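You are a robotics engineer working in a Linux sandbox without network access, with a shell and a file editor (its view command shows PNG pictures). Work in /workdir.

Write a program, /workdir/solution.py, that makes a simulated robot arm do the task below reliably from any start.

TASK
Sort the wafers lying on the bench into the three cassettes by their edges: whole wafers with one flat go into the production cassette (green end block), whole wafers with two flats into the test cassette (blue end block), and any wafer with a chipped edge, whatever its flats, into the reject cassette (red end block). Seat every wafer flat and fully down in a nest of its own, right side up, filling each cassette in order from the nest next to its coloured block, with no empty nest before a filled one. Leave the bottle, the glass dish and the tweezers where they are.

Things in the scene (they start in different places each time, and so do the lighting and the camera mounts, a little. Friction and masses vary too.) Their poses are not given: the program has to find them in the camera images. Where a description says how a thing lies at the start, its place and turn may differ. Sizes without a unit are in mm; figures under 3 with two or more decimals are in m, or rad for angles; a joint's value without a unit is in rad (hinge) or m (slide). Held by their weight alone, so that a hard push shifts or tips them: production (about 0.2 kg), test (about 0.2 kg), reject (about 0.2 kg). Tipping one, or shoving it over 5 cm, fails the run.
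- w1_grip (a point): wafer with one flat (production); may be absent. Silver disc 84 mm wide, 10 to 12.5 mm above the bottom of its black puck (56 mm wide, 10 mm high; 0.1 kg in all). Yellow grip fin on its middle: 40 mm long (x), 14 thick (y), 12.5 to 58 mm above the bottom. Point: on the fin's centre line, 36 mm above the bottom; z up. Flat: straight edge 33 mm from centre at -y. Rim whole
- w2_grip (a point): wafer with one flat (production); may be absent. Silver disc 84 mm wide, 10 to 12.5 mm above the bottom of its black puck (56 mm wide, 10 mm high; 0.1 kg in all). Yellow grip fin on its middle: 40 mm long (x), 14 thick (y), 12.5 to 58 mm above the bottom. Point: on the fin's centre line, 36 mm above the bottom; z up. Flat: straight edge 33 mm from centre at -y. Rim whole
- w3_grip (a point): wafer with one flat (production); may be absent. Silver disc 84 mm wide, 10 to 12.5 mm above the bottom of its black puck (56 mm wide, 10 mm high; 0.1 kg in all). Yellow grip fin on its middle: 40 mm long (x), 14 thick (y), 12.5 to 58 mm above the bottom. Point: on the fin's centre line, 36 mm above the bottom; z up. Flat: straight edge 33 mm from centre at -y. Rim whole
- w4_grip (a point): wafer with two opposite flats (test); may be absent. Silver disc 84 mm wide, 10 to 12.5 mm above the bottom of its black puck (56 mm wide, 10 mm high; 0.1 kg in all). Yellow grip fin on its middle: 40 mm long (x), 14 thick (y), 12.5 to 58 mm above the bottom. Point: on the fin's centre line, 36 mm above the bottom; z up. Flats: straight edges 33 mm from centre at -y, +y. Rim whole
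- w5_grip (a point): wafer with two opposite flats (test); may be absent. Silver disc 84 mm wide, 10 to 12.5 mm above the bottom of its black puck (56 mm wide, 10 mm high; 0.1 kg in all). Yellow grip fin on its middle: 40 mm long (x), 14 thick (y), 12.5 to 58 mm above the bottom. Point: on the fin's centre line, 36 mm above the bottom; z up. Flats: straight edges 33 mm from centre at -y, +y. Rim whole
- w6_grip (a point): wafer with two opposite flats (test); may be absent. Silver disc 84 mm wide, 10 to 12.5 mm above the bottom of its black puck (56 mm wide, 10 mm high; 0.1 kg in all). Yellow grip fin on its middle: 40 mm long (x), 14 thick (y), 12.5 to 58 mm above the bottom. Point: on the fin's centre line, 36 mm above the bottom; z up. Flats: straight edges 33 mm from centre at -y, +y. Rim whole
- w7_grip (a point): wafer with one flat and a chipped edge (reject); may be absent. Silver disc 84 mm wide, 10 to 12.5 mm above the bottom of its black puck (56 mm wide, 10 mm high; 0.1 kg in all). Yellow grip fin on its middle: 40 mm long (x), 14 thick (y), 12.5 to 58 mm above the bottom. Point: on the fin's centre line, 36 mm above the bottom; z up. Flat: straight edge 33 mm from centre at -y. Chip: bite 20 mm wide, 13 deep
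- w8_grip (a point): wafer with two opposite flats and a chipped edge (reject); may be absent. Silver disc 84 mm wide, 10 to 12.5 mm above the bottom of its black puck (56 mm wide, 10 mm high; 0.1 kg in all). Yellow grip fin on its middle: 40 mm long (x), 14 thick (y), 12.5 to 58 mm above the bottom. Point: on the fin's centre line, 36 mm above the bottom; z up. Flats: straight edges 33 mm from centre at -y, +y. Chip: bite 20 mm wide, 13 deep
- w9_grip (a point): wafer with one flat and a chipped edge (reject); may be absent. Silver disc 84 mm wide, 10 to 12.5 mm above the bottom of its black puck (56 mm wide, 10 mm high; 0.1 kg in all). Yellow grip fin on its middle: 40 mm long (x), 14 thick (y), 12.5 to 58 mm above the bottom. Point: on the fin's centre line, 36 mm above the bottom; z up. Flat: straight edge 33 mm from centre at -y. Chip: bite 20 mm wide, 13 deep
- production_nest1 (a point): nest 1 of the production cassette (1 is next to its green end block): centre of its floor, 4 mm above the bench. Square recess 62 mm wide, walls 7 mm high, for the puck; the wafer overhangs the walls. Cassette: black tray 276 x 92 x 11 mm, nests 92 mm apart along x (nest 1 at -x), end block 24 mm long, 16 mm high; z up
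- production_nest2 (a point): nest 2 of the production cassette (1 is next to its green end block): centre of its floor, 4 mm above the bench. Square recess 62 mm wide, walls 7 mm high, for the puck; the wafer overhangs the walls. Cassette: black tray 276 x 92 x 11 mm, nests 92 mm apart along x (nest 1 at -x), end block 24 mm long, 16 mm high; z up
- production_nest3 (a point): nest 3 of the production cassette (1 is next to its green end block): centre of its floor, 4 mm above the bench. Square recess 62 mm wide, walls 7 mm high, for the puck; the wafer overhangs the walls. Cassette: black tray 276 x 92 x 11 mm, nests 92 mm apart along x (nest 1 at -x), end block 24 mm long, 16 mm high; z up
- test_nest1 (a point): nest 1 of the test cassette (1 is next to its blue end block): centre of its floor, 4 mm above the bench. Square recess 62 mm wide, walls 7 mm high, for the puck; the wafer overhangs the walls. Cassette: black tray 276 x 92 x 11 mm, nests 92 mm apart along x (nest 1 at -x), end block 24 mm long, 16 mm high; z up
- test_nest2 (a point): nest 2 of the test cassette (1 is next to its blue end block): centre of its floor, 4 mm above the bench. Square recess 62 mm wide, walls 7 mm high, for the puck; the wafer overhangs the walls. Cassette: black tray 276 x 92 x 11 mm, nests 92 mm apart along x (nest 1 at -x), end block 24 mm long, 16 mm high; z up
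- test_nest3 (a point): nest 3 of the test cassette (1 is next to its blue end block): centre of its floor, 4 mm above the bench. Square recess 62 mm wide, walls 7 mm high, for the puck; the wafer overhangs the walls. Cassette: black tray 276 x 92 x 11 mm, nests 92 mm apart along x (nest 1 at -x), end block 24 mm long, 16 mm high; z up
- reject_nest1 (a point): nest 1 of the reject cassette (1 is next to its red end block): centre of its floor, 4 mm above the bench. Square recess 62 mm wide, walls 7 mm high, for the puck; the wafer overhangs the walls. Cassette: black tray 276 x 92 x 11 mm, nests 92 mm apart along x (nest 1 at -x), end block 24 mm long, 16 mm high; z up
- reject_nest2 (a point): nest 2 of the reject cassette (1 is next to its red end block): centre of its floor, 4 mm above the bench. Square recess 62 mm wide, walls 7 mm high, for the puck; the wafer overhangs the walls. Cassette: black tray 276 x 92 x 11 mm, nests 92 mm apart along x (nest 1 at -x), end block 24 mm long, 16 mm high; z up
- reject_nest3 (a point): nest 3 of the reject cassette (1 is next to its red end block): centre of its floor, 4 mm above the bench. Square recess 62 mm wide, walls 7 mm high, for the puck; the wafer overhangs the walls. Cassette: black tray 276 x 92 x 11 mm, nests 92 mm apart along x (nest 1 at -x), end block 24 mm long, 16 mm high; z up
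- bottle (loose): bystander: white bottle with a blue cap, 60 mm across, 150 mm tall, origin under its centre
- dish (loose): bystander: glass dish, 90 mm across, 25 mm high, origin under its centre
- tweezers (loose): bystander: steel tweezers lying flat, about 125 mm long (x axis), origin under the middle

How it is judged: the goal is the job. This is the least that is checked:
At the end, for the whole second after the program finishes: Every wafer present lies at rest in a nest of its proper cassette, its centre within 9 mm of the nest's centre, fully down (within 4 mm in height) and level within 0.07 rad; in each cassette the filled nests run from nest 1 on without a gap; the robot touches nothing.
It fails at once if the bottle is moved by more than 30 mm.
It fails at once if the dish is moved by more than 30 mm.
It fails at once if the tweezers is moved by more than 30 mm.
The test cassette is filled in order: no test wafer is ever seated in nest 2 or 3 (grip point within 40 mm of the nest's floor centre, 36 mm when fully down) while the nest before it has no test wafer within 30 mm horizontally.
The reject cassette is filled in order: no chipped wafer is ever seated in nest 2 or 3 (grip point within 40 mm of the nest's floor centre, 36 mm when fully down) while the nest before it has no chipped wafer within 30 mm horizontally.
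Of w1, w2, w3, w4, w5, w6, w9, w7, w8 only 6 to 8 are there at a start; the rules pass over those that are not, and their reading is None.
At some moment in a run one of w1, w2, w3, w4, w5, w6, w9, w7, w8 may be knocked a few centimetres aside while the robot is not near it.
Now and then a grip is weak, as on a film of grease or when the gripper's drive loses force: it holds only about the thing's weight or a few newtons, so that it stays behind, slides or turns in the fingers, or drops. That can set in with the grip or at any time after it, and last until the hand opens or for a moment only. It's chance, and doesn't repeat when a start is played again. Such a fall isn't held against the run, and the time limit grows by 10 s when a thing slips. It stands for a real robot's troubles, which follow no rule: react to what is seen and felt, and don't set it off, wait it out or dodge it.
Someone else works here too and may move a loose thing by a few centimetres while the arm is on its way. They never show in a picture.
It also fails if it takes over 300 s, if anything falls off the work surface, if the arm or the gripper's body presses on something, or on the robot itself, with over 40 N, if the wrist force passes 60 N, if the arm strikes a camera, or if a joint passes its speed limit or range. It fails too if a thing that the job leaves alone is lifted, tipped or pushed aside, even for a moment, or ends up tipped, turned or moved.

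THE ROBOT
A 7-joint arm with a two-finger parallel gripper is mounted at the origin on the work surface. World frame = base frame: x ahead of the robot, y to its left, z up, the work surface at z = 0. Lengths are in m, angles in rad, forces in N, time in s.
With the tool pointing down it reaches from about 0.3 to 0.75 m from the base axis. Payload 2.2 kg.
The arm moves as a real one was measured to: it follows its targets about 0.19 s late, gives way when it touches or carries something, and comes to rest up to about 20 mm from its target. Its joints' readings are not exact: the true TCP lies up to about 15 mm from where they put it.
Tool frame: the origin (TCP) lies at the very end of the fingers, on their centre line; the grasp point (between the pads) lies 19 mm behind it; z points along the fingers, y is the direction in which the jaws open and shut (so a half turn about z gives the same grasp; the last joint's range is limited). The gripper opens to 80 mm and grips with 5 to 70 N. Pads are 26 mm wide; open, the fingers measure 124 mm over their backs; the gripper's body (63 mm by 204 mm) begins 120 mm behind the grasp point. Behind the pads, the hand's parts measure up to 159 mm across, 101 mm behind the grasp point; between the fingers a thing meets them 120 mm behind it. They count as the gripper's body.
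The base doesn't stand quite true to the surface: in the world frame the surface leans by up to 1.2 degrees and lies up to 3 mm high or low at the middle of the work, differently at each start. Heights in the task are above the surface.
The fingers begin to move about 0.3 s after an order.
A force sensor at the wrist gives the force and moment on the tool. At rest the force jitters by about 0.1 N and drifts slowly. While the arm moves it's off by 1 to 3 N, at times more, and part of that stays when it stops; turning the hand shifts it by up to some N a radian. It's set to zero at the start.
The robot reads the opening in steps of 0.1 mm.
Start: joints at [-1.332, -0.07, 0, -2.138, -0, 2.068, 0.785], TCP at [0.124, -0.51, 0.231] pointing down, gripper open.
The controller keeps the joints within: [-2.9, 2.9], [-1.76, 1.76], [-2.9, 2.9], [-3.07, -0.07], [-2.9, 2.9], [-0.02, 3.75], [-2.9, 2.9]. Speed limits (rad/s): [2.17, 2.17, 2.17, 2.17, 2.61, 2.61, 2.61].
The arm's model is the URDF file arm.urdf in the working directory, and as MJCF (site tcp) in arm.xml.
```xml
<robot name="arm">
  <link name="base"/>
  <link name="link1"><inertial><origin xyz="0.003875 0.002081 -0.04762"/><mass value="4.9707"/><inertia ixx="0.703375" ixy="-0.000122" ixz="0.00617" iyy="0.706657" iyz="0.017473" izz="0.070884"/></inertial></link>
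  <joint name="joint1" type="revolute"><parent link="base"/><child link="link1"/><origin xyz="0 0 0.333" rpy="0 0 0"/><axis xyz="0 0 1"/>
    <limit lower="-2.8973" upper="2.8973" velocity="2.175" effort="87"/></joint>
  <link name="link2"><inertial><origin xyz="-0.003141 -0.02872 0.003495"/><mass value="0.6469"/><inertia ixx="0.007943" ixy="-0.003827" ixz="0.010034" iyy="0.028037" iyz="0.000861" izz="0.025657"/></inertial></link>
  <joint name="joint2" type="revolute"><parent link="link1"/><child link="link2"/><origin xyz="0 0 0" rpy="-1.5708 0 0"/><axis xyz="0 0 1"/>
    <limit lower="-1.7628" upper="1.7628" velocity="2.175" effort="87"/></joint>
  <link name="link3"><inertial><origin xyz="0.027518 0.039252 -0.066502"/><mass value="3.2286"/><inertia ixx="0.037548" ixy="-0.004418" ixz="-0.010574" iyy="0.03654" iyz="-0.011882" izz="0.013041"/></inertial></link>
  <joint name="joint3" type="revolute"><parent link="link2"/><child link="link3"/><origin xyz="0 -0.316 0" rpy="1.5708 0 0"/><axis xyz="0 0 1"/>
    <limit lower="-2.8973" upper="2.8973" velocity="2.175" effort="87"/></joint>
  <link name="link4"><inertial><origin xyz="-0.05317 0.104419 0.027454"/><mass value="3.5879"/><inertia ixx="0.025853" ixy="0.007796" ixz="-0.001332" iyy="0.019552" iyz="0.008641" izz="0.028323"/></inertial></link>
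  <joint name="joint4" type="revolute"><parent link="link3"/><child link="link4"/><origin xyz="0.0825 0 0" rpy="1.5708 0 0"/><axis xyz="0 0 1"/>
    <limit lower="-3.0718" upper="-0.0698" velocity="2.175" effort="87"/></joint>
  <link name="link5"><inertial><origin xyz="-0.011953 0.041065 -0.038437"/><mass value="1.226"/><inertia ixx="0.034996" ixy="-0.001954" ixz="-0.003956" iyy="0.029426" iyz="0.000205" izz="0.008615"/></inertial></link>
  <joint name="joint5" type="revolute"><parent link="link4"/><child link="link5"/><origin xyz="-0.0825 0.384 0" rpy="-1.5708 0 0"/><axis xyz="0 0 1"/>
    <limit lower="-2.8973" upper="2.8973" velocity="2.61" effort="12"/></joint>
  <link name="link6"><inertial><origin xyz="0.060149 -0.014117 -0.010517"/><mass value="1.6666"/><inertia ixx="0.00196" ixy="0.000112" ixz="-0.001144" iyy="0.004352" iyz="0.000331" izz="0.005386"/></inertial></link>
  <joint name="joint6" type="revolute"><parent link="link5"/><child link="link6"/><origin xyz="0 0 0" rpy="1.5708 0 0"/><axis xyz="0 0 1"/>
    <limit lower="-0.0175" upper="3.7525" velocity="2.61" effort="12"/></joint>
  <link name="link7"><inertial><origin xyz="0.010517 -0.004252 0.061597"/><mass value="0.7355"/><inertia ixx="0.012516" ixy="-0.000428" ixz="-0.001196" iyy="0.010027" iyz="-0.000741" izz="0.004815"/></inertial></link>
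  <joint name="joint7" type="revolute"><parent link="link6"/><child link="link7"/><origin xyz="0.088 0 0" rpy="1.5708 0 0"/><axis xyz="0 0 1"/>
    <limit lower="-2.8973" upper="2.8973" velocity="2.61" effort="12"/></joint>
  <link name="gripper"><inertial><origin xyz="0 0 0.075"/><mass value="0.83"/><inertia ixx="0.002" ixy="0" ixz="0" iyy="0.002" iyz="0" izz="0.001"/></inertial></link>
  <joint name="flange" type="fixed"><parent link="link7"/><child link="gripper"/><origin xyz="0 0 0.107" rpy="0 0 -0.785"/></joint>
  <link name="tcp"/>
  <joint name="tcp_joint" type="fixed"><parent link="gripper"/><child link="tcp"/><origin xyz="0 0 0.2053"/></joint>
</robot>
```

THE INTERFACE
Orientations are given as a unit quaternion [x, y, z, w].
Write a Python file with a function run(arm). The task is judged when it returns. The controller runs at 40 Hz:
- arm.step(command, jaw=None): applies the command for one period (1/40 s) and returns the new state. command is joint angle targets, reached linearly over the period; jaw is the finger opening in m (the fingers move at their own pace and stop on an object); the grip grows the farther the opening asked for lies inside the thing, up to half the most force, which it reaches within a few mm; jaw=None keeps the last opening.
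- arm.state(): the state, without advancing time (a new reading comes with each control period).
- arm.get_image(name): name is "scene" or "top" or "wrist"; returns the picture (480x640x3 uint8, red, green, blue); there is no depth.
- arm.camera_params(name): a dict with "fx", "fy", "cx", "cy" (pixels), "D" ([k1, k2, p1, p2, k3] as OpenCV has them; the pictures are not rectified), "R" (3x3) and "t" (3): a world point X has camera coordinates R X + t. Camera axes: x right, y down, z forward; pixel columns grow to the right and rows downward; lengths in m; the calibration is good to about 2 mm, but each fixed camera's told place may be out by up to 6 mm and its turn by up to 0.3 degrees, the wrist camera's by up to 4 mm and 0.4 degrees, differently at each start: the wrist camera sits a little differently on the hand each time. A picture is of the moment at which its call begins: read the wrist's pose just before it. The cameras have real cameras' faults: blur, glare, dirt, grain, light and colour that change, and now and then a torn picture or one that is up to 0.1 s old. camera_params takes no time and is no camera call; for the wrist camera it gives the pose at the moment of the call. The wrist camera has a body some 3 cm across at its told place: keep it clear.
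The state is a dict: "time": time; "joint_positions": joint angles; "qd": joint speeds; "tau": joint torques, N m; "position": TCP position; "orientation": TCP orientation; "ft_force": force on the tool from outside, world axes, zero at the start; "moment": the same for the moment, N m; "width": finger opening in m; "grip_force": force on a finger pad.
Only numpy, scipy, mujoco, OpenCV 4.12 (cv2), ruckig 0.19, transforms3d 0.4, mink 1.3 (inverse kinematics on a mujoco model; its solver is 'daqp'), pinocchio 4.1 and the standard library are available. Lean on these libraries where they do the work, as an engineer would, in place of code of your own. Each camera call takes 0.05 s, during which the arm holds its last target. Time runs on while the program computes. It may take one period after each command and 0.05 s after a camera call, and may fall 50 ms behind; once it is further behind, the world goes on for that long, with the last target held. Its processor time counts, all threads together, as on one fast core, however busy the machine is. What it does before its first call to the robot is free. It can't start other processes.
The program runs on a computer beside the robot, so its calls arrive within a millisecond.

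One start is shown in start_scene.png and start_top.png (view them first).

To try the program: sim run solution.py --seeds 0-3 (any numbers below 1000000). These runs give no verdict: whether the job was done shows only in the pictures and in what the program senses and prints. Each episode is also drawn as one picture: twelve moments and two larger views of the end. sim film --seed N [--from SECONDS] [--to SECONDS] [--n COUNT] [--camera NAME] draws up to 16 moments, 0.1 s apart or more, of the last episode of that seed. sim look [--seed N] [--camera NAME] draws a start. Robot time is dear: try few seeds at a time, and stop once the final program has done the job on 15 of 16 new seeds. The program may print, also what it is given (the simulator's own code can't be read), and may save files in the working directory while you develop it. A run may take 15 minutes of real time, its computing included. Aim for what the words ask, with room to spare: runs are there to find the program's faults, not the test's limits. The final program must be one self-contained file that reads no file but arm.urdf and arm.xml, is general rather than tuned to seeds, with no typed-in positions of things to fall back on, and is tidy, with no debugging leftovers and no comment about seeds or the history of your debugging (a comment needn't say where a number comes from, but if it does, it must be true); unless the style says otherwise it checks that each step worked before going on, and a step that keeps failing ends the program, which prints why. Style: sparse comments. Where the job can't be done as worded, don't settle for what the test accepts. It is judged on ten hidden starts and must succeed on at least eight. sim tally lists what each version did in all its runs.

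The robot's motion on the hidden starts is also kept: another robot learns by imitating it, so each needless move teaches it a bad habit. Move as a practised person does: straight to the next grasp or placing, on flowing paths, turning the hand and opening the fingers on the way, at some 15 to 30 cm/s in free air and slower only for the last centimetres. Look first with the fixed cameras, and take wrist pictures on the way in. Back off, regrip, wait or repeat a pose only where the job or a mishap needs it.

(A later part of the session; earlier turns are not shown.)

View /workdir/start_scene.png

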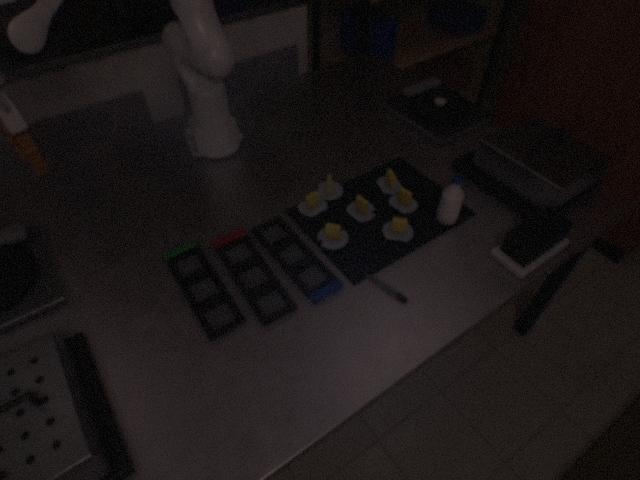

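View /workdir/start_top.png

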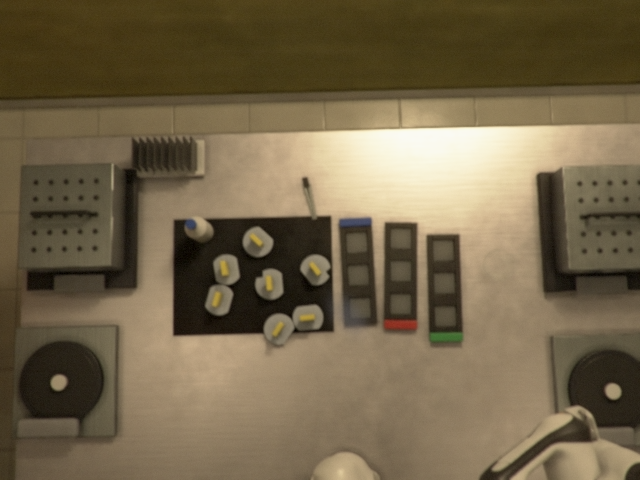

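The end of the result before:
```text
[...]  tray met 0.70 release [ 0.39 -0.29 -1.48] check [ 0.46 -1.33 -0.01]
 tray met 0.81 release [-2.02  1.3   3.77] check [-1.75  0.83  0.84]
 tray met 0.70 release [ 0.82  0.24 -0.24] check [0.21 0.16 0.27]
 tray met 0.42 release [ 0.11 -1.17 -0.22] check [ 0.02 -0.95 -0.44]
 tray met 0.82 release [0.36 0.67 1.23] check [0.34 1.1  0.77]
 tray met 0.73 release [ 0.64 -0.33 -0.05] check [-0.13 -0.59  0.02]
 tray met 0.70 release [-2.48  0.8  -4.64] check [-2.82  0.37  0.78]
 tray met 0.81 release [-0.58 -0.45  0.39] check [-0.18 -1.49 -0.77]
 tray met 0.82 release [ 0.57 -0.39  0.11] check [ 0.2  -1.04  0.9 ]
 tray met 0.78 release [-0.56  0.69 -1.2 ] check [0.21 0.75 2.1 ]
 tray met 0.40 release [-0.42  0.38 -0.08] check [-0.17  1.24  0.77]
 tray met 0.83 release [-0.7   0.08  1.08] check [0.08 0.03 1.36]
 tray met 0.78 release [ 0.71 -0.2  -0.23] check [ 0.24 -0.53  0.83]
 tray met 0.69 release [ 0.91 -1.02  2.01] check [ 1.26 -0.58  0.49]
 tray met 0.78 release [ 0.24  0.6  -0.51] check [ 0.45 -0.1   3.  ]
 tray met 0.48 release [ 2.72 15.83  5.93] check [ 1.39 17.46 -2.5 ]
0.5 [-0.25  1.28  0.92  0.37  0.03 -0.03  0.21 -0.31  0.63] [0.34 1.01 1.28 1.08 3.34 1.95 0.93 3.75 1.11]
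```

```bash
cd /workdir; cat > t7.py <<'E'
from lib import *
T=[]
for k,n,x,y in ((195383,176,180,130),(116192,137,180,150),(116192,136,180,150),(195383,172,200,50)):
    d=pickle.load(open(f'data/r_{k}.pkl','rb'));v=mkview(d['pics'][n]);T.append(cv2.resize(v.image[y:y+170,x:x+230,::-1],None,fx=4,fy=4,interpolation=cv2.INTER_CUBIC))
    if n==136: print(v.colour[200,345:375,0].round())
    if n==176: print(v.colour[160:190,270,0].round())
tile(T,2)
E
python3 t7.py
```

View /workdir/m.png

```text
[189. 186. 183. 182. 181. 182. 184. 186. 185. 180. 176. 176. 177. 174. 169. 166. 164. 166. 169. 172. 169. 161. 154. 152. 153. 152. 142. 122.  95.  76.]
[ 40.  41.  41.  42.  41.  41.  41.  42.  41.  41.  41.  42.  46.  50.  56.  67.  80.  91.  98. 101. 102. 104. 107. 108. 108. 109. 109. 108. 108. 108.]
```

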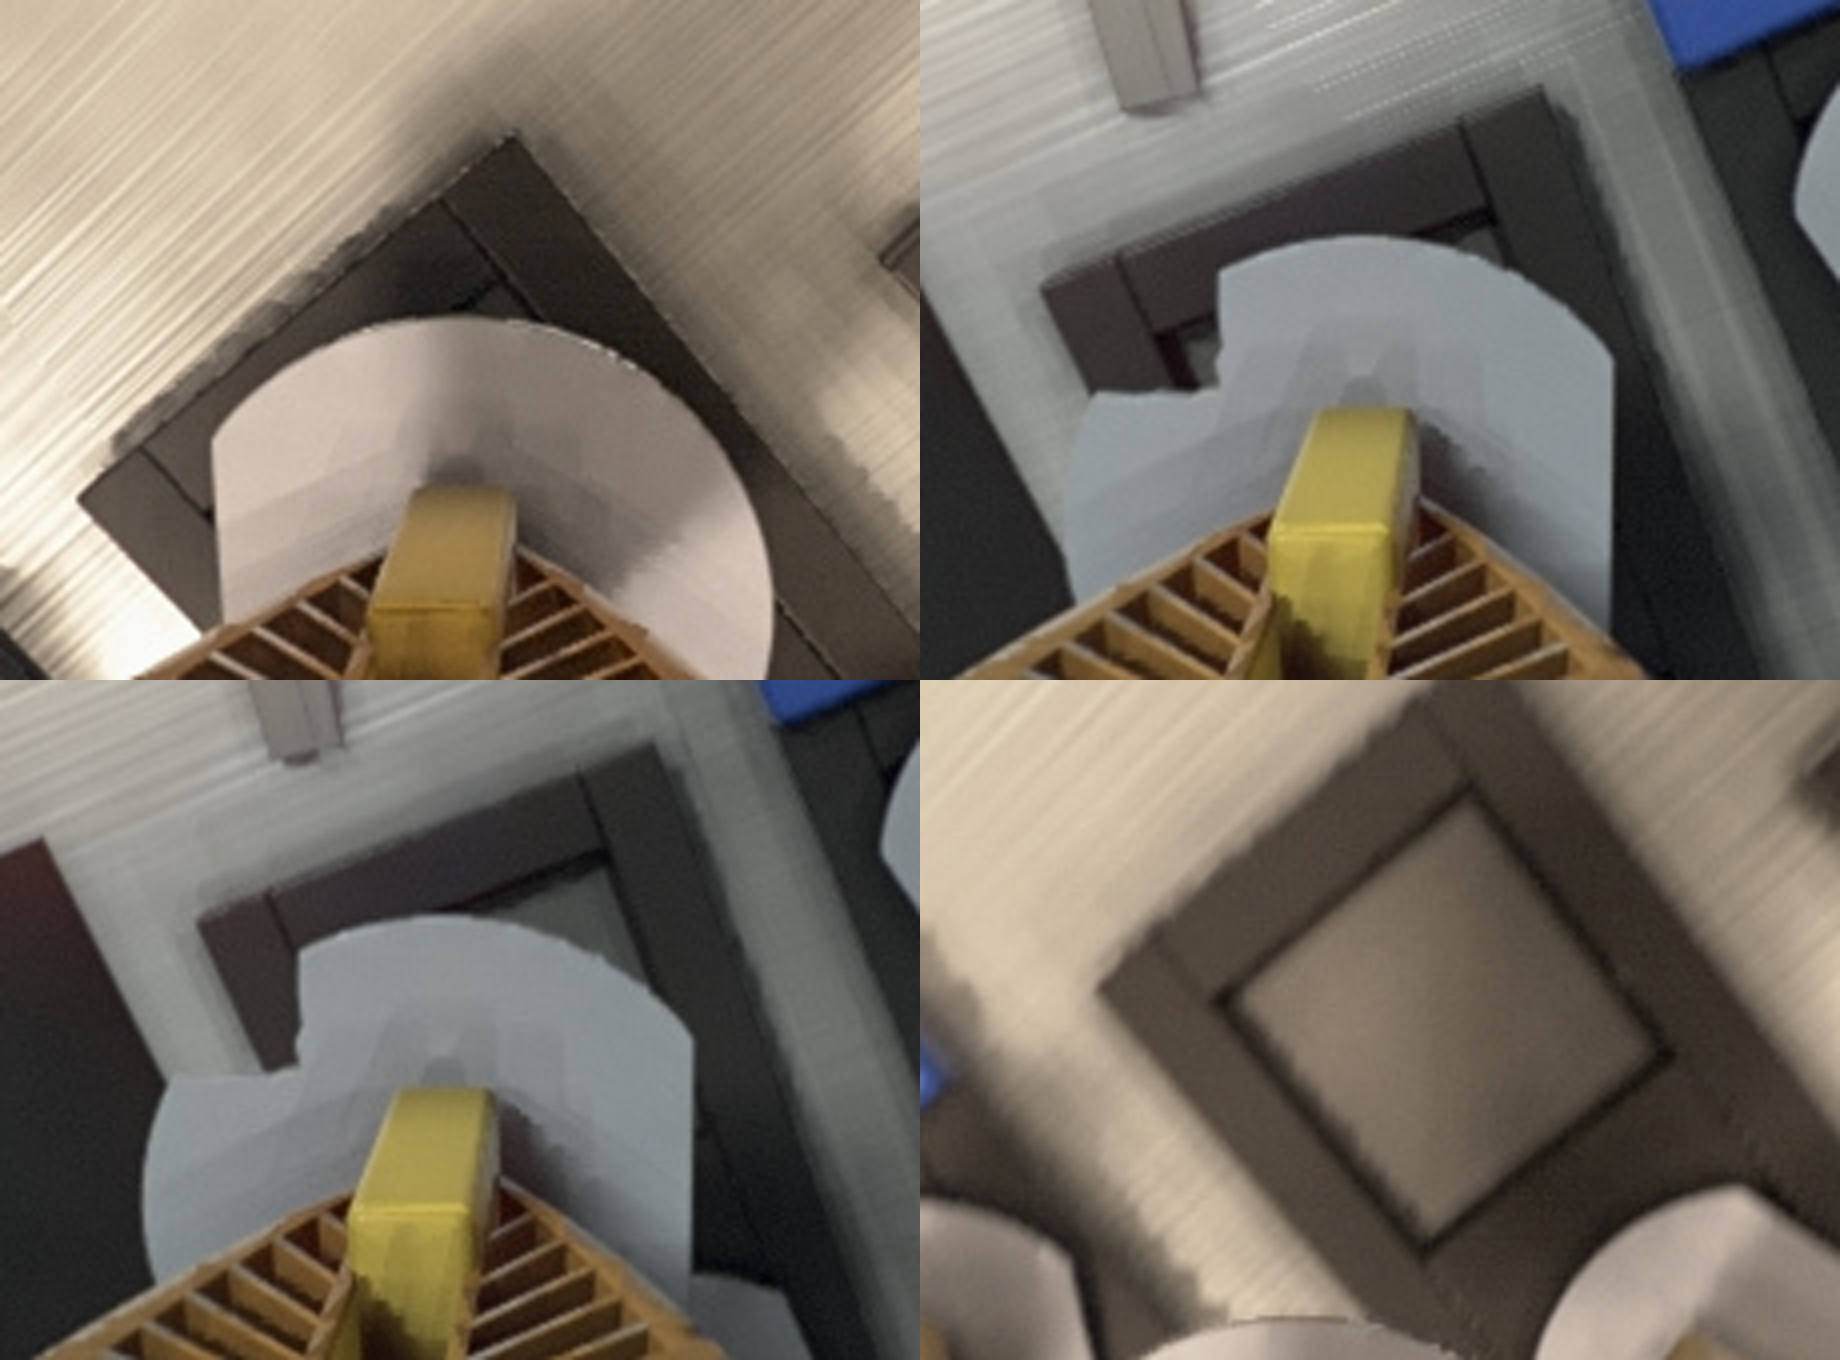

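```bash
cd /workdir; cat > t8.py <<'E'
from lib import *
from scipy.optimize import least_squares
for fn in sorted(glob.glob('data/r_*.pkl')):
    d=pickle.load(open(fn,'rb'));fr=[];A=[];Y=[];F=[]
    def row(v,p): return np.c_[np.cross(v.hand.T,p-v.eye).T,v.hand[:,:2],v.velocity+v.spin*np.cross(UP,p-v.tcp)]
    for t,n,a in d['extra']:
        if a[0]=='W' and a[2][2]>.75: fr.append((mkview(d['pics'][n]),a[2][0]))
        if a[0]=='C' and a[4] and a[4][2]>.75: fr.append((mkview(d['pics'][n]),Pose(*a[4][:2])(Cassette.nest(a[6]))))
        if a[0] in('close','seat') and len(fr)>2:
            v0,p0=fr[-2]
            for v,p in fr[:-2]:
                if apart(p,p0)<.03 and apart(v.tcp,v0.tcp)>.01: A.append((row(v,p)-row(v0,p0))[:2]);Y.append((p-p0)[:2]);F.append(apart(v.tcp,v0.tcp))
            fr=[]
    A,Y,F=np.array(A),np.array(Y),np.array(F);s=np.array([.01,.01,.02,.003,.003,.02])
    x=least_squares(lambda x:np.r_[(A@x-Y).ravel()/.0007,x/s],np.zeros(6),loss='cauchy',x_scale=s).x;r=np.linalg.norm(A@x-Y,axis=1)*1e3;r0=np.linalg.norm(Y,axis=1)*1e3
    print(fn,x*1e3,len(F))
    for lo,hi in((.01,.06),(.06,.11),(.11,.3)): k=(F>lo)&(F<hi);print('   ',hi,np.percentile(r0[k],[50,90,100]),'->',np.percentile(r[k],[50,90,100]))
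    S=[s[2] for s in d['steps']];tt=np.array([s['time'] for s in S]);Fo=np.array([s['ft_force'] for s in S]);Mo=np.array([s['moment'] for s in S])
    for t,n,a in d['extra']:
        if a[0]=='seat' and '1161' in fn:
            k=(tt>t+.12)&(tt<t+.3);b=(tt>t-.6)&(tt<t-.25);print('      F',Fo[k].mean(0)-Fo[b].mean(0),'M',(Mo[k].mean(0)-Mo[b].mean(0))*1e3,Mo[b].std(0)*1e3)
E
python3 t8.py
```

```text
data/r_116192.pkl [-23.67  -2.   -29.67   0.5   -9.22  -2.89] 51
    0.06 [ 1.24  2.51 14.3 ] -> [ 0.45  2.05 15.11]
    0.11 [ 2.99  4.74 12.68] -> [ 1.26  1.91 14.48]
    0.3 [4.46 4.78 5.22] -> [1.31 1.73 1.99]
      F [-1.37 -0.11  4.86] M [ 23.4  350.84  -1.84] [16.86 61.89  6.11]
      F [-1.09  0.03  3.08] M [ 66.91 229.58  21.43] [12.38 27.56  5.57]
      F [-0.86  0.45  2.42] M [148.5  136.47  10.54] [13.57 18.9   4.74]
      F [-0.53  0.05  2.22] M [ 63.77 151.82  17.87] [4.52 6.91 5.93]
      F [-0.36 -0.2   2.21] M [ 49.82 133.8    8.38] [11.86 18.61  4.47]
data/r_195383.pkl [-12.52  18.79 -23.11   1.16  -3.58  -1.65] 39
    0.06 [1.07 1.75 2.1 ] -> [0.44 1.05 1.63]
    0.11 [2.36 2.93 3.22] -> [0.59 1.5  2.32]
    0.3 [3.94 5.24 6.25] -> [1.19 1.65 1.89]
data/r_302361.pkl [-16.04   7.46 -23.46  -1.52  -2.23  -3.16] 27
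    0.06 [0.57 1.58 1.83] -> [0.46 0.84 1.3 ]
    0.11 [2.05 2.94 2.97] -> [0.61 1.05 1.12]
    0.3 [3.76 5.11 6.65] -> [0.56 1.87 2.15]
data/r_60790.pkl [ -0.99   5.56 -26.48  -2.75  -0.98  -2.48] 74
    0.06 [0.97 3.39 5.22] -> [0.35 0.88 1.04]
    0.11 [2.3  3.96 6.35] -> [0.74 1.15 2.13]
    0.3 [4.18 4.97 5.55] -> [1.54 2.28 2.49]
```

```bash
cd /workdir; python3 - <<'E'
from lib import *
for fn in sorted(glob.glob('data/r_*.pkl')):
    d=pickle.load(open(fn,'rb'));print('hold yaw',np.median([wrap(yaw_of(a[3]),np.pi) for t,n,a in d['extra'] if a[0]=='C']))
from ed import *
edit('b_const.py',("OPENING = 0.06","TWIST = -0.025  # the hand's true turn about its axis less its reading, measured from wrist pictures\nOPENING = 0.06"))
edit('d_motion.py',("""["orientation"]).as_matrix()""","""["orientation"]).as_matrix() @ rot_z(TWIST)"""),("@ rot_z(yaw) @ DOWN\n","@ rot_z(yaw) @ DOWN @ rot_z(-TWIST)\n"))
edit('e_vision.py',("""= tcp, hand, velocity, spin
""","""= tcp, hand, velocity, spin
        twist = hand @ rot_z(TWIST) @ hand.T
        self.R, self.eye = self.R @ twist.T, tcp + twist @ (self.eye - tcp)
"""),
("""        drift = 0.035 * np.r_[self.velocity + self.spin * np.cross(UP, point - self.tcp), self.spin * UP]
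        return np.outer(drift, drift)""","""        drift = 0.005 * np.r_[self.velocity + self.spin * np.cross(UP, point - self.tcp), self.spin * UP]
        return np.outer(drift, drift) + np.diag([0, 0, 0.035 * self.velocity[2], 0, 0, 0]) ** 2"""),
("weight = 0.5 * strength /","weight = trust * strength /"),
("""    information, pose = np""","""    trust = np.where(edges.polarity < 0, 0.015, 0.4)  # a shadow beside the dark tray can pass for its edge
    information, pose = np"""),
("0.0003 + 0.025 * travel + 0.005 * turn, 0.001 + 0.02","0.0002 + 0.011 * travel + 0.005 * turn, 0.001 + 0.02"),
("""            slack = 0.1 * np.linalg.norm(view.velocity)
""",""),("0.006 + slack","0.006"),("margin=7","margin=5"),
("""        start = Pose(prior.p + shifts[best], prior.R)
        if surprise[best] > 16:  # someone has moved it
            prior = Pose(start.p, prior.R, prior.cov + prior.doubted(0.01, 0, 0, 0.02).cov)
        hidden = hide_wafers(view, others + self.seated(start))
        heights = np.linspace(-2, 2, 9) * np.sqrt((prior.cov + view.smear(prior.p))[2, 2])
        start = search(view, hidden, start, only(edges, np.s_[::2]), 0.005, heights)
        pose, apparent, met = refine(view, hidden, prior, start, edges)
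""","""        pose, apparent, met = self.fit(view, others, prior, edges)
        if np.linalg.norm(shifts[best]) > 0.005:
            moved = Pose(prior.p + shifts[best], prior.R, prior.cov + prior.doubted(0.01, 0, 0, 0.01).cov)
            other = self.fit(view, others, moved, edges)
            if other[2] > met + 0.1 * bool(self.last_view):
                pose, apparent, met = other
"""),
("""        spread = (prior.cov + view.smear(prior.p))[:2, :2] + 0.002 ** 2 * np.eye(2)
        surprise = np.sum(shifts[:, :2] @ np.linalg.inv(spread) * shifts[:, :2], axis=1)
        best = np.argmax(match - np.minimum(surprise, 16))
""","""        best = np.argmax(match - 8 * np.tanh(np.linalg.norm(shifts, axis=1) / 0.01))
"""),
("""    def observe(self, view, others):
""","""    def fit(self, view, others, prior, edges):
        hidden = hide_wafers(view, others + self.seated(prior))
        x, y, z = np.sqrt(np.diag(prior.cov + view.smear(prior.p))[:3])
        start = search(view, hidden, prior, only(edges, np.s_[::2]), min(0.006, max(x, y)), np.linspace(-2, 2, 9) * z)
        return refine(view, hidden, prior, start, edges)

    def observe(self, view, others):
"""))
for f in('lib.py','rep.py'):
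    s=open(f).read().replace("['orientation']).as_matrix()","['orientation']).as_matrix()@rot_z(TWIST)").replace("yaw_of(a[4][1])","yaw_of(a[4][1])-.012");open(f,'w').write(s)
s=open('t6.py').read().replace("yaw_of(a[4][1])","yaw_of(a[4][1])-.012");open('t6.py','w').write(s)
E
OMP_NUM_THREADS=1 python3 t6.py;  OMP_NUM_THREADS=1 python3 rep.py | cut -d'|' -f3
```

```text
hold yaw 0.0003268980852229042
hold yaw -0.00045364155321792055
hold yaw -0.00040542121156039723
hold yaw -0.0009943492984261226
data/r_116192.pkl 143 nest 2 [0.24 3.09 0.48 1.18 0.2  0.19 0.23]
    133 [-3.48  7.26  1.07] met 0.53 sd 0.0 far 149
    134 [ 5.74  5.57 -0.01] met 0.78 sd 1.5 far 91
    135 [6.18 3.82 0.32] met 0.45 sd 1.5 far 37
    136 [-1.24  2.47 -0.  ] met 0.39 sd 1.5 far 8
    137 [-0.05  1.96  0.13] met 0.46 sd 1.5 far 1
    138 [ 0.06 -0.19 -0.1 ] met 0.55 sd 0.0 far 8
    139 [ 0.67  0.01 -0.06] met 0.54 sd 0.0 far 6
    140 [0.78 2.85 0.23] met 0.46 sd 0.0 far 4
    141 [-0.63  2.94  0.69] met 0.46 sd 0.0 far 4
    142 [-0.79  3.06  0.72] met 0.48 sd 0.0 far 1
    143 [-0.26  3.09  0.69] met 0.56 sd 1.5 far 2
data/r_195383.pkl 51 nest 0 [0.   0.06 1.47 0.07 1.03 0.1  0.09]
    44 [6.73 0.82 0.86] met 0.66 sd 1.4 far 144
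    45 [4.36 0.18 0.46] met 0.69 sd 1.0 far 92
    46 [1.96 0.19 0.18] met 0.71 sd 0.8 far 44
    47 [ 0.5   0.6  -1.45] met 0.74 sd 0.6 far 12
    48 [-0.23  1.19 -0.72] met 0.88 sd 0.4 far 1
    49 [-0.39  1.4  -0.63] met 0.89 sd 0.4 far 1
    50 [-0.5   1.44 -0.49] met 0.89 sd 0.3 far 0
    51 [-0.55  1.47 -0.8 ] met 0.88 sd 0.3 far 1
data/r_302361.pkl 71 nest 1 [0.46 0.3  0.   0.03 2.06 0.46 0.18]
    66 [ 3.19 29.23 -3.97] met 0.48 sd 0.0 far 119
    67 [ 1.   35.21 -3.85] met 0.34 sd 0.0 far 68
    68 [-0.34  4.29  1.19] met 0.56 sd 1.9 far 24
    69 [-0.9   1.57  0.39] met 0.86 sd 0.8 far 5
    70 [-0.92  1.95  0.45] met 0.81 sd 0.7 far 0
    71 [-0.83  2.06  0.6 ] met 0.79 sd 0.6 far 1
data/r_60790.pkl 239 nest 2 [0.   4.97 2.01 0.13 0.06 2.17 5.28]
    234 [ 6.37  6.55 -0.62] met 0.79 sd 2.0 far 149
    235 [ 3.95  5.75 -1.  ] met 0.87 sd 1.6 far 97
    236 [ 2.79  5.68 -0.17] met 0.61 sd 1.5 far 47
    237 [2.62 5.54 2.04] met 0.31 sd 1.5 far 12
    238 [3.25 4.67 2.13] met 0.55 sd 1.5 far 1
    239 [3.02 4.65 1.32] met 0.48 sd 1.5 far 1
[0.03 0.29 3.84]
 tray met 0.66 release [-0.02  0.2   1.35] check [-0.03  0.54  1.18]
 tray met 0.84 release [ 0.91 -0.38  1.46] check [ 0.5  -0.86  1.47]
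 tray met 0.42 release [ 1.12 -0.17  0.45] check [ 1.64 -0.87  1.04]
 tray met 0.45 release [ 0.29 -1.17  0.38] check [ 0.27 -1.42  0.51]
 tray met 0.83 release [ 1.03 -0.04  1.75] check [ 0.67 -0.59  1.3 ]
 tray met 0.79 release [-0.86  0.39  0.83] check [-0.22  1.23  0.77]
 tray met 0.53 release [-2.51 -0.19 -3.76] check [-2.44 -1.39 -3.61]
 tray met 0.68 release [-1.86  1.97  3.11] check [-1.64  1.28  0.17]
 tray met 0.68 release [ 0.03 -0.59  0.48] check [-0.1  -0.51  0.57]
 tray met 0.77 release [0.84 1.13 0.94] check [0.72 1.2  0.37]
 tray met 0.72 release [ 0.63 -0.63  0.13] check [-0.09 -0.94  1.25]
 tray met 0.42 release [-2.59  0.93 -0.86] check [-2.39  0.4   0.7 ]
 tray met 0.69 release [-0.04 -1.42  0.05] check [ 0.26 -2.24 -1.14]
 tray met 0.77 release [ 0.3  -0.52  0.43] check [ 0.1  -1.36  1.43]
 tray met 0.62 release [-0.54 -0.   -1.06] check [0.14 0.32 1.74]
 tray met 0.38 release [-1.14  0.15  1.64] check [-0.05  0.08  1.39]
 tray met 0.62 release [ 2.92 -0.61  0.17] check [ 2.41 -0.7   4.09]
 tray met 0.66 release [ 0.9  -0.91  2.25] check [ 1.26 -1.01  2.22]
 tray met 0.75 release [0.13 0.03 1.16] check [0.44 0.23 3.13]
 tray met 0.34 release [ 3.48 16.48 10.16] check [ 1.88 17.37  4.48]
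0.5 [-0.22  1.29  0.81  0.21 -0.1   0.66  0.2  -0.55  1.21] [0.32 1.02 1.15 1.49 3.69 2.5  1.21 3.98 1.67]
```

```bash
cd /workdir; python3 - <<'E'
from ed import *
between('e_vision.py',"    def fit(self, view, others, prior, edges):",None,'''    def observe(self, view, others):
        """Updates the pose from a wrist picture; gives the pose as it appears there, or None."""
        prior = aged(self.pose, self.last_view, view) if self.last_view else self.pose.doubted(0.012, 0.005, 0.015, 0.02)
        edges = tray_edges(prior, view.eye)
        bare = [min((apart(p, self.nest(i)) for i in range(3) if self.wafers[i]), default=1) > RADIUS for p in edges.points]
        shifts, match = tray_matches(view, hide_wafers(view, others), prior, only(edges, bare))
        shift = shifts[np.argmax(match - 12 * np.tanh(np.linalg.norm(shifts, axis=1) / 0.01) ** 2)]
        free = Pose(prior.p + shift, prior.R, prior.cov + prior.doubted(0.005, 0.002, 0.003, 0.005).cov)
        hidden = hide_wafers(view, others + self.seated(free))
        doubt = np.sqrt(np.diag(free.cov + view.smear(free.p)))
        start = search(view, hidden, free, only(edges, np.s_[::2]), 0.005,
                       np.linspace(-2, 2, 7) * doubt[2], np.linspace(-1, 1, 3) * doubt[5])
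        _, start, met = refine(view, hidden, free, start, edges)

        # A shadow beside the dark tray can pass for its outline, so in the end that counts for little.
        trust = np.where(edges.polarity < 0, 0.04, 1)
        pose, apparent, kept = refine(view, hidden, prior, start, edges, trust)
        if apart(start.p, prior.p) > 0.006 and met > kept + 0.1:
            pose, apparent, kept = refine(view, hidden, free, start, edges, trust)
        self.dbg = (apparent, kept)
        self.misses = self.misses + 1 if kept < 0.45 or max(met, kept) < 0.6 else 0
        if self.misses:
            self.last_view = self.last_view if self.misses < 4 else None
            return None
        self.pose, self.last_view = pose, view
        return apparent

''')
edit('e_vision.py',("""    trust = np.where(edges.polarity < 0, 0.015, 0.4)  # a shadow beside the dark tray can pass for its edge
""",""),("edges, moving=True","edges, trust=1, moving=True"),("weight = trust *","weight = 0.4 * trust *"))
E
OMP_NUM_THREADS=1 python3 t6.py;  OMP_NUM_THREADS=1 python3 rep.py | cut -d'|' -f3
```

```text
data/r_116192.pkl 143 nest 2 [0.   2.85 2.84 1.01 0.93 0.14 2.84]
    133 [-3.37  6.97  1.52] met 0.54 sd 1.6 far 149
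    134 [ 6.05  5.32 -0.48] met 0.89 sd 1.4 far 91
    135 [ 6.56  3.59 -0.11] met 0.42 sd 1.4 far 37
    136 [-1.02  2.22 -0.24] met 0.41 sd 1.4 far 8
    137 [-0.73 -1.13 -0.25] met 0.43 sd 1.4 far 1
    138 [ 1.01 -0.67 -0.4 ] met 0.52 sd 1.9 far 8
    139 [ 0.92 -0.44 -0.49] met 0.56 sd 1.9 far 6
    140 [ 1.02 -0.42 -0.5 ] met 0.46 sd 1.9 far 4
    141 [-0.15 -0.4  -0.25] met 0.37 sd 1.9 far 4
    142 [ 0.15 -0.29 -0.36] met 0.37 sd 0.0 far 1
    143 [-0.33  2.85 -0.2 ] met 0.48 sd 1.4 far 2
data/r_195383.pkl 51 nest 0 [0.02 0.   0.03 0.   0.02 1.02 0.03]
    44 [-69.97   4.02   7.58] met 0.25 sd 0.0 far 144
    45 [ 4.7  -0.46  1.95] met 0.69 sd 1.3 far 92
    46 [ 2.48 -0.85  1.76] met 0.65 sd 0.9 far 44
    47 [ 1.16 -0.9  -0.5 ] met 0.59 sd 0.6 far 12
    48 [0.45 0.07 0.89] met 0.72 sd 0.5 far 1
    49 [0.15 0.79 1.54] met 0.79 sd 0.4 far 1
    50 [0.04 0.96 1.36] met 0.77 sd 0.4 far 0
    51 [-0.03  1.02  1.05] met 0.77 sd 0.4 far 1
data/r_302361.pkl 71 nest 1 [1.82 0.39 0.04 1.68 0.2  1.15 1.42]
    66 [48.66  6.56 -3.16] met 0.31 sd 0.0 far 119
    67 [ 4.71  0.81 -6.15] met 0.68 sd 2.3 far 68
    68 [ 2.46 -1.01 -0.37] met 0.69 sd 0.8 far 24
    69 [ 1.73 -0.9  -0.19] met 0.58 sd 0.6 far 5
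    70 [ 1.81 -0.41  0.11] met 0.48 sd 0.7 far 0
    71 [2.01 0.01 0.31] met 0.43 sd 0.7 far 1
data/r_60790.pkl 239 nest 2 [2.51 0.22 6.02 3.76 3.65 2.57 2.7 ]
    234 [4.33 5.82 1.68] met 0.56 sd 2.1 far 149
    235 [  1.64 -10.23   1.54] met 0.54 sd 2.1 far 97
    236 [ -0.51 -11.42   1.85] met 0.47 sd 2.1 far 47
    237 [-5.51 -9.35  2.23] met 0.26 sd 2.1 far 12
    238 [-3.57  1.2   2.15] met 0.25 sd 0.0 far 1
    239 [-3.63  1.95  1.81] met 0.22 sd 0.0 far 1
[0.02 0.47 3.69]
 tray met 0.69 release [-0.05  0.2   1.34] check [-0.07  0.54  1.13]
 tray met 0.84 release [ 0.92 -0.38  1.47] check [ 0.51 -0.86  1.48]
 tray met 0.76 release [ 1.13 -0.15  0.9 ] check [ 1.63 -0.86  1.17]
 tray met 0.46 release [ 0.29 -1.18  0.36] check [ 0.28 -1.43  0.49]
 tray met 0.87 release [ 1.03 -0.11  1.55] check [ 0.66 -0.61  1.3 ]
 tray met 0.77 release [-0.76  0.39  0.72] check [-0.12  1.22  0.71]
 tray met 0.45 release [-3.58 -1.12 -0.96] check [-3.53 -2.24 -1.09]
 tray met 0.71 release [-1.92  2.18  3.27] check [-1.67  1.45  0.04]
 tray met 0.73 release [ 0.76 -0.14  0.2 ] check [ 0.25 -0.28  0.9 ]
 tray met 0.68 release [ 0.03 -0.59  0.51] check [-0.1  -0.5   0.59]
 tray met 0.77 release [0.84 1.12 0.94] check [0.71 1.2  0.38]
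 tray met 0.71 release [ 0.63 -0.65  0.05] check [-0.1  -0.95  1.23]
 tray met 0.41 release [-2.85  0.9  -0.02] check [-2.66  0.36  1.21]
 tray met 0.71 release [-0.02 -1.41  0.04] check [ 0.27 -2.23 -1.15]
 tray met 0.78 release [ 0.29 -0.54  0.32] check [ 0.09 -1.38  1.43]
 tray met 0.73 release [-0.54  0.08 -0.63] check [0.14 0.41 1.82]
 tray met 0.42 release [ 0.18 -1.17  0.24] check [ 0.44 -0.24  0.42]
 tray met 0.66 release [-1.05  0.2   4.64] check [-0.05  0.17  1.33]
 tray met 0.51 release [ 0.15 -0.89  0.4 ] check [ 0.11 -0.81  2.07]
 tray met 0.66 release [ 0.96 -1.01  2.29] check [ 1.25 -1.12  2.49]
 tray met 0.71 release [0.21 0.34 0.08] check [0.47 0.28 3.3 ]
 tray met 0.35 release [ 4.51 13.11 10.47] check [ 4.38 15.35  5.53]
0.5 [-0.22  1.29  0.88  0.2  -0.14  0.45  0.2  -0.39  1.19] [0.32 1.01 1.1  1.55 2.89 2.35 1.47 3.42 1.36]
```

```bash
cd /workdir; sed -i 's/TWIST = -0.025/TWIST = 0.025/' src/b_const.py; OMP_NUM_THREADS=1 python3 t6.py;  OMP_NUM_THREADS=1 python3 rep.py | cut -d'|' -f3
```

```text
data/r_116192.pkl 114 nest 0 [ 0.09 19.71  0.21  0.2   0.11  0.    0.05]
    107 [30.44  0.32  2.53] met 0.44 sd 0.0 far 116
    108 [13.89  0.7   5.79] met 0.54 sd 0.0 far 68
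    109 [14.47  1.1  10.57] met 0.51 sd 0.0 far 26
    110 [14.23 -1.57  9.24] met 0.47 sd 0.0 far 4
    111 [14.11  0.38  7.44] met 0.47 sd 0.0 far 2
    112 [14.42  1.26  8.82] met 0.43 sd 0.0 far 1
    113 [14.23  0.92  8.03] met 0.44 sd 0.0 far 1
    114 [14.21 -0.15  8.13] met 0.47 sd 0.0 far 1
data/r_60790.pkl 239 nest 2 [0.   2.59 2.25 0.62 0.45 0.12 2.61]
    234 [-0.27  3.12  4.98] met 0.71 sd 2.0 far 149
    235 [-0.16  2.65  4.05] met 0.83 sd 1.6 far 97
    236 [-0.08  2.62  3.58] met 0.84 sd 1.5 far 47
    237 [-0.21  2.75  2.99] met 0.68 sd 1.4 far 12
    238 [-0.23  2.68  4.68] met 0.60 sd 1.4 far 1
    239 [-0.14  2.61  4.27] met 0.59 sd 1.3 far 1
[0.02 0.13 2.6 ]
 tray met 0.70 release [-0.29  0.19  1.06] check [-0.27  0.51  0.76]
 tray met 0.83 release [ 1.   -0.36  1.51] check [ 0.53 -0.85  1.49]
 tray met 0.67 release [1.18 0.15 0.69] check [ 1.64 -0.62  1.16]
 tray met 0.81 release [ 0.25 -1.02  0.14] check [ 0.25 -1.37  0.55]
 tray met 0.91 release [1.15 0.14 1.91] check [ 0.7  -0.55  1.28]
 tray met 0.57 release [-0.86  0.22  0.96] check [-0.29  1.19  0.91]
 tray met 0.71 release [ 0.28 -1.29 -1.53] check [ 0.35 -2.37 -0.98]
 tray met 0.69 release [-1.72  2.32  3.08] check [-1.66  1.42  0.1 ]
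 tray met 0.76 release [ 0.77 -0.06  0.02] check [ 0.25 -0.23  0.9 ]
 tray met 0.70 release [ 0.03 -0.6   0.49] check [-0.08 -0.59  0.39]
 tray met 0.73 release [0.95 1.31 0.84] check [0.8  1.34 0.3 ]
 tray met 0.74 release [ 0.66 -0.55  0.17] check [-0.09 -0.91  1.2 ]
 tray met 0.60 release [1.11 0.75 0.07] check [1.27 0.26 1.12]
 tray met 0.73 release [-0.06 -1.42  0.06] check [ 0.23 -2.25 -1.13]
 tray met 0.79 release [ 0.64 -0.61  0.64] check [ 0.22 -1.35  1.44]
 tray met 0.74 release [-0.52  0.14 -0.91] check [0.17 0.4  1.98]
 tray met 0.20 release [ 1.06 -1.16  0.21] check [ 1.37 -0.25  0.4 ]
 tray met 0.72 release [-0.55  0.4   6.09] check [-0.29  0.27  9.57]
 tray met 0.76 release [ 0.37 -0.73  0.61] check [ 0.18 -0.74  2.03]
 tray met 0.68 release [ 0.91 -0.8   2.34] check [ 1.13 -0.77  1.41]
 tray met 0.76 release [ 0.14 -0.01  0.93] check [0.43 0.19 3.47]
 tray met 0.38 release [ 1.11 13.16  9.68] check [ 1.03 15.37  5.63]
0.5 [-0.31  1.29  0.73  0.5  -0.04  0.67  0.25 -0.4   1.14] [0.35 1.01 1.21 0.75 2.9  2.35 0.7  3.42 2.22]
```

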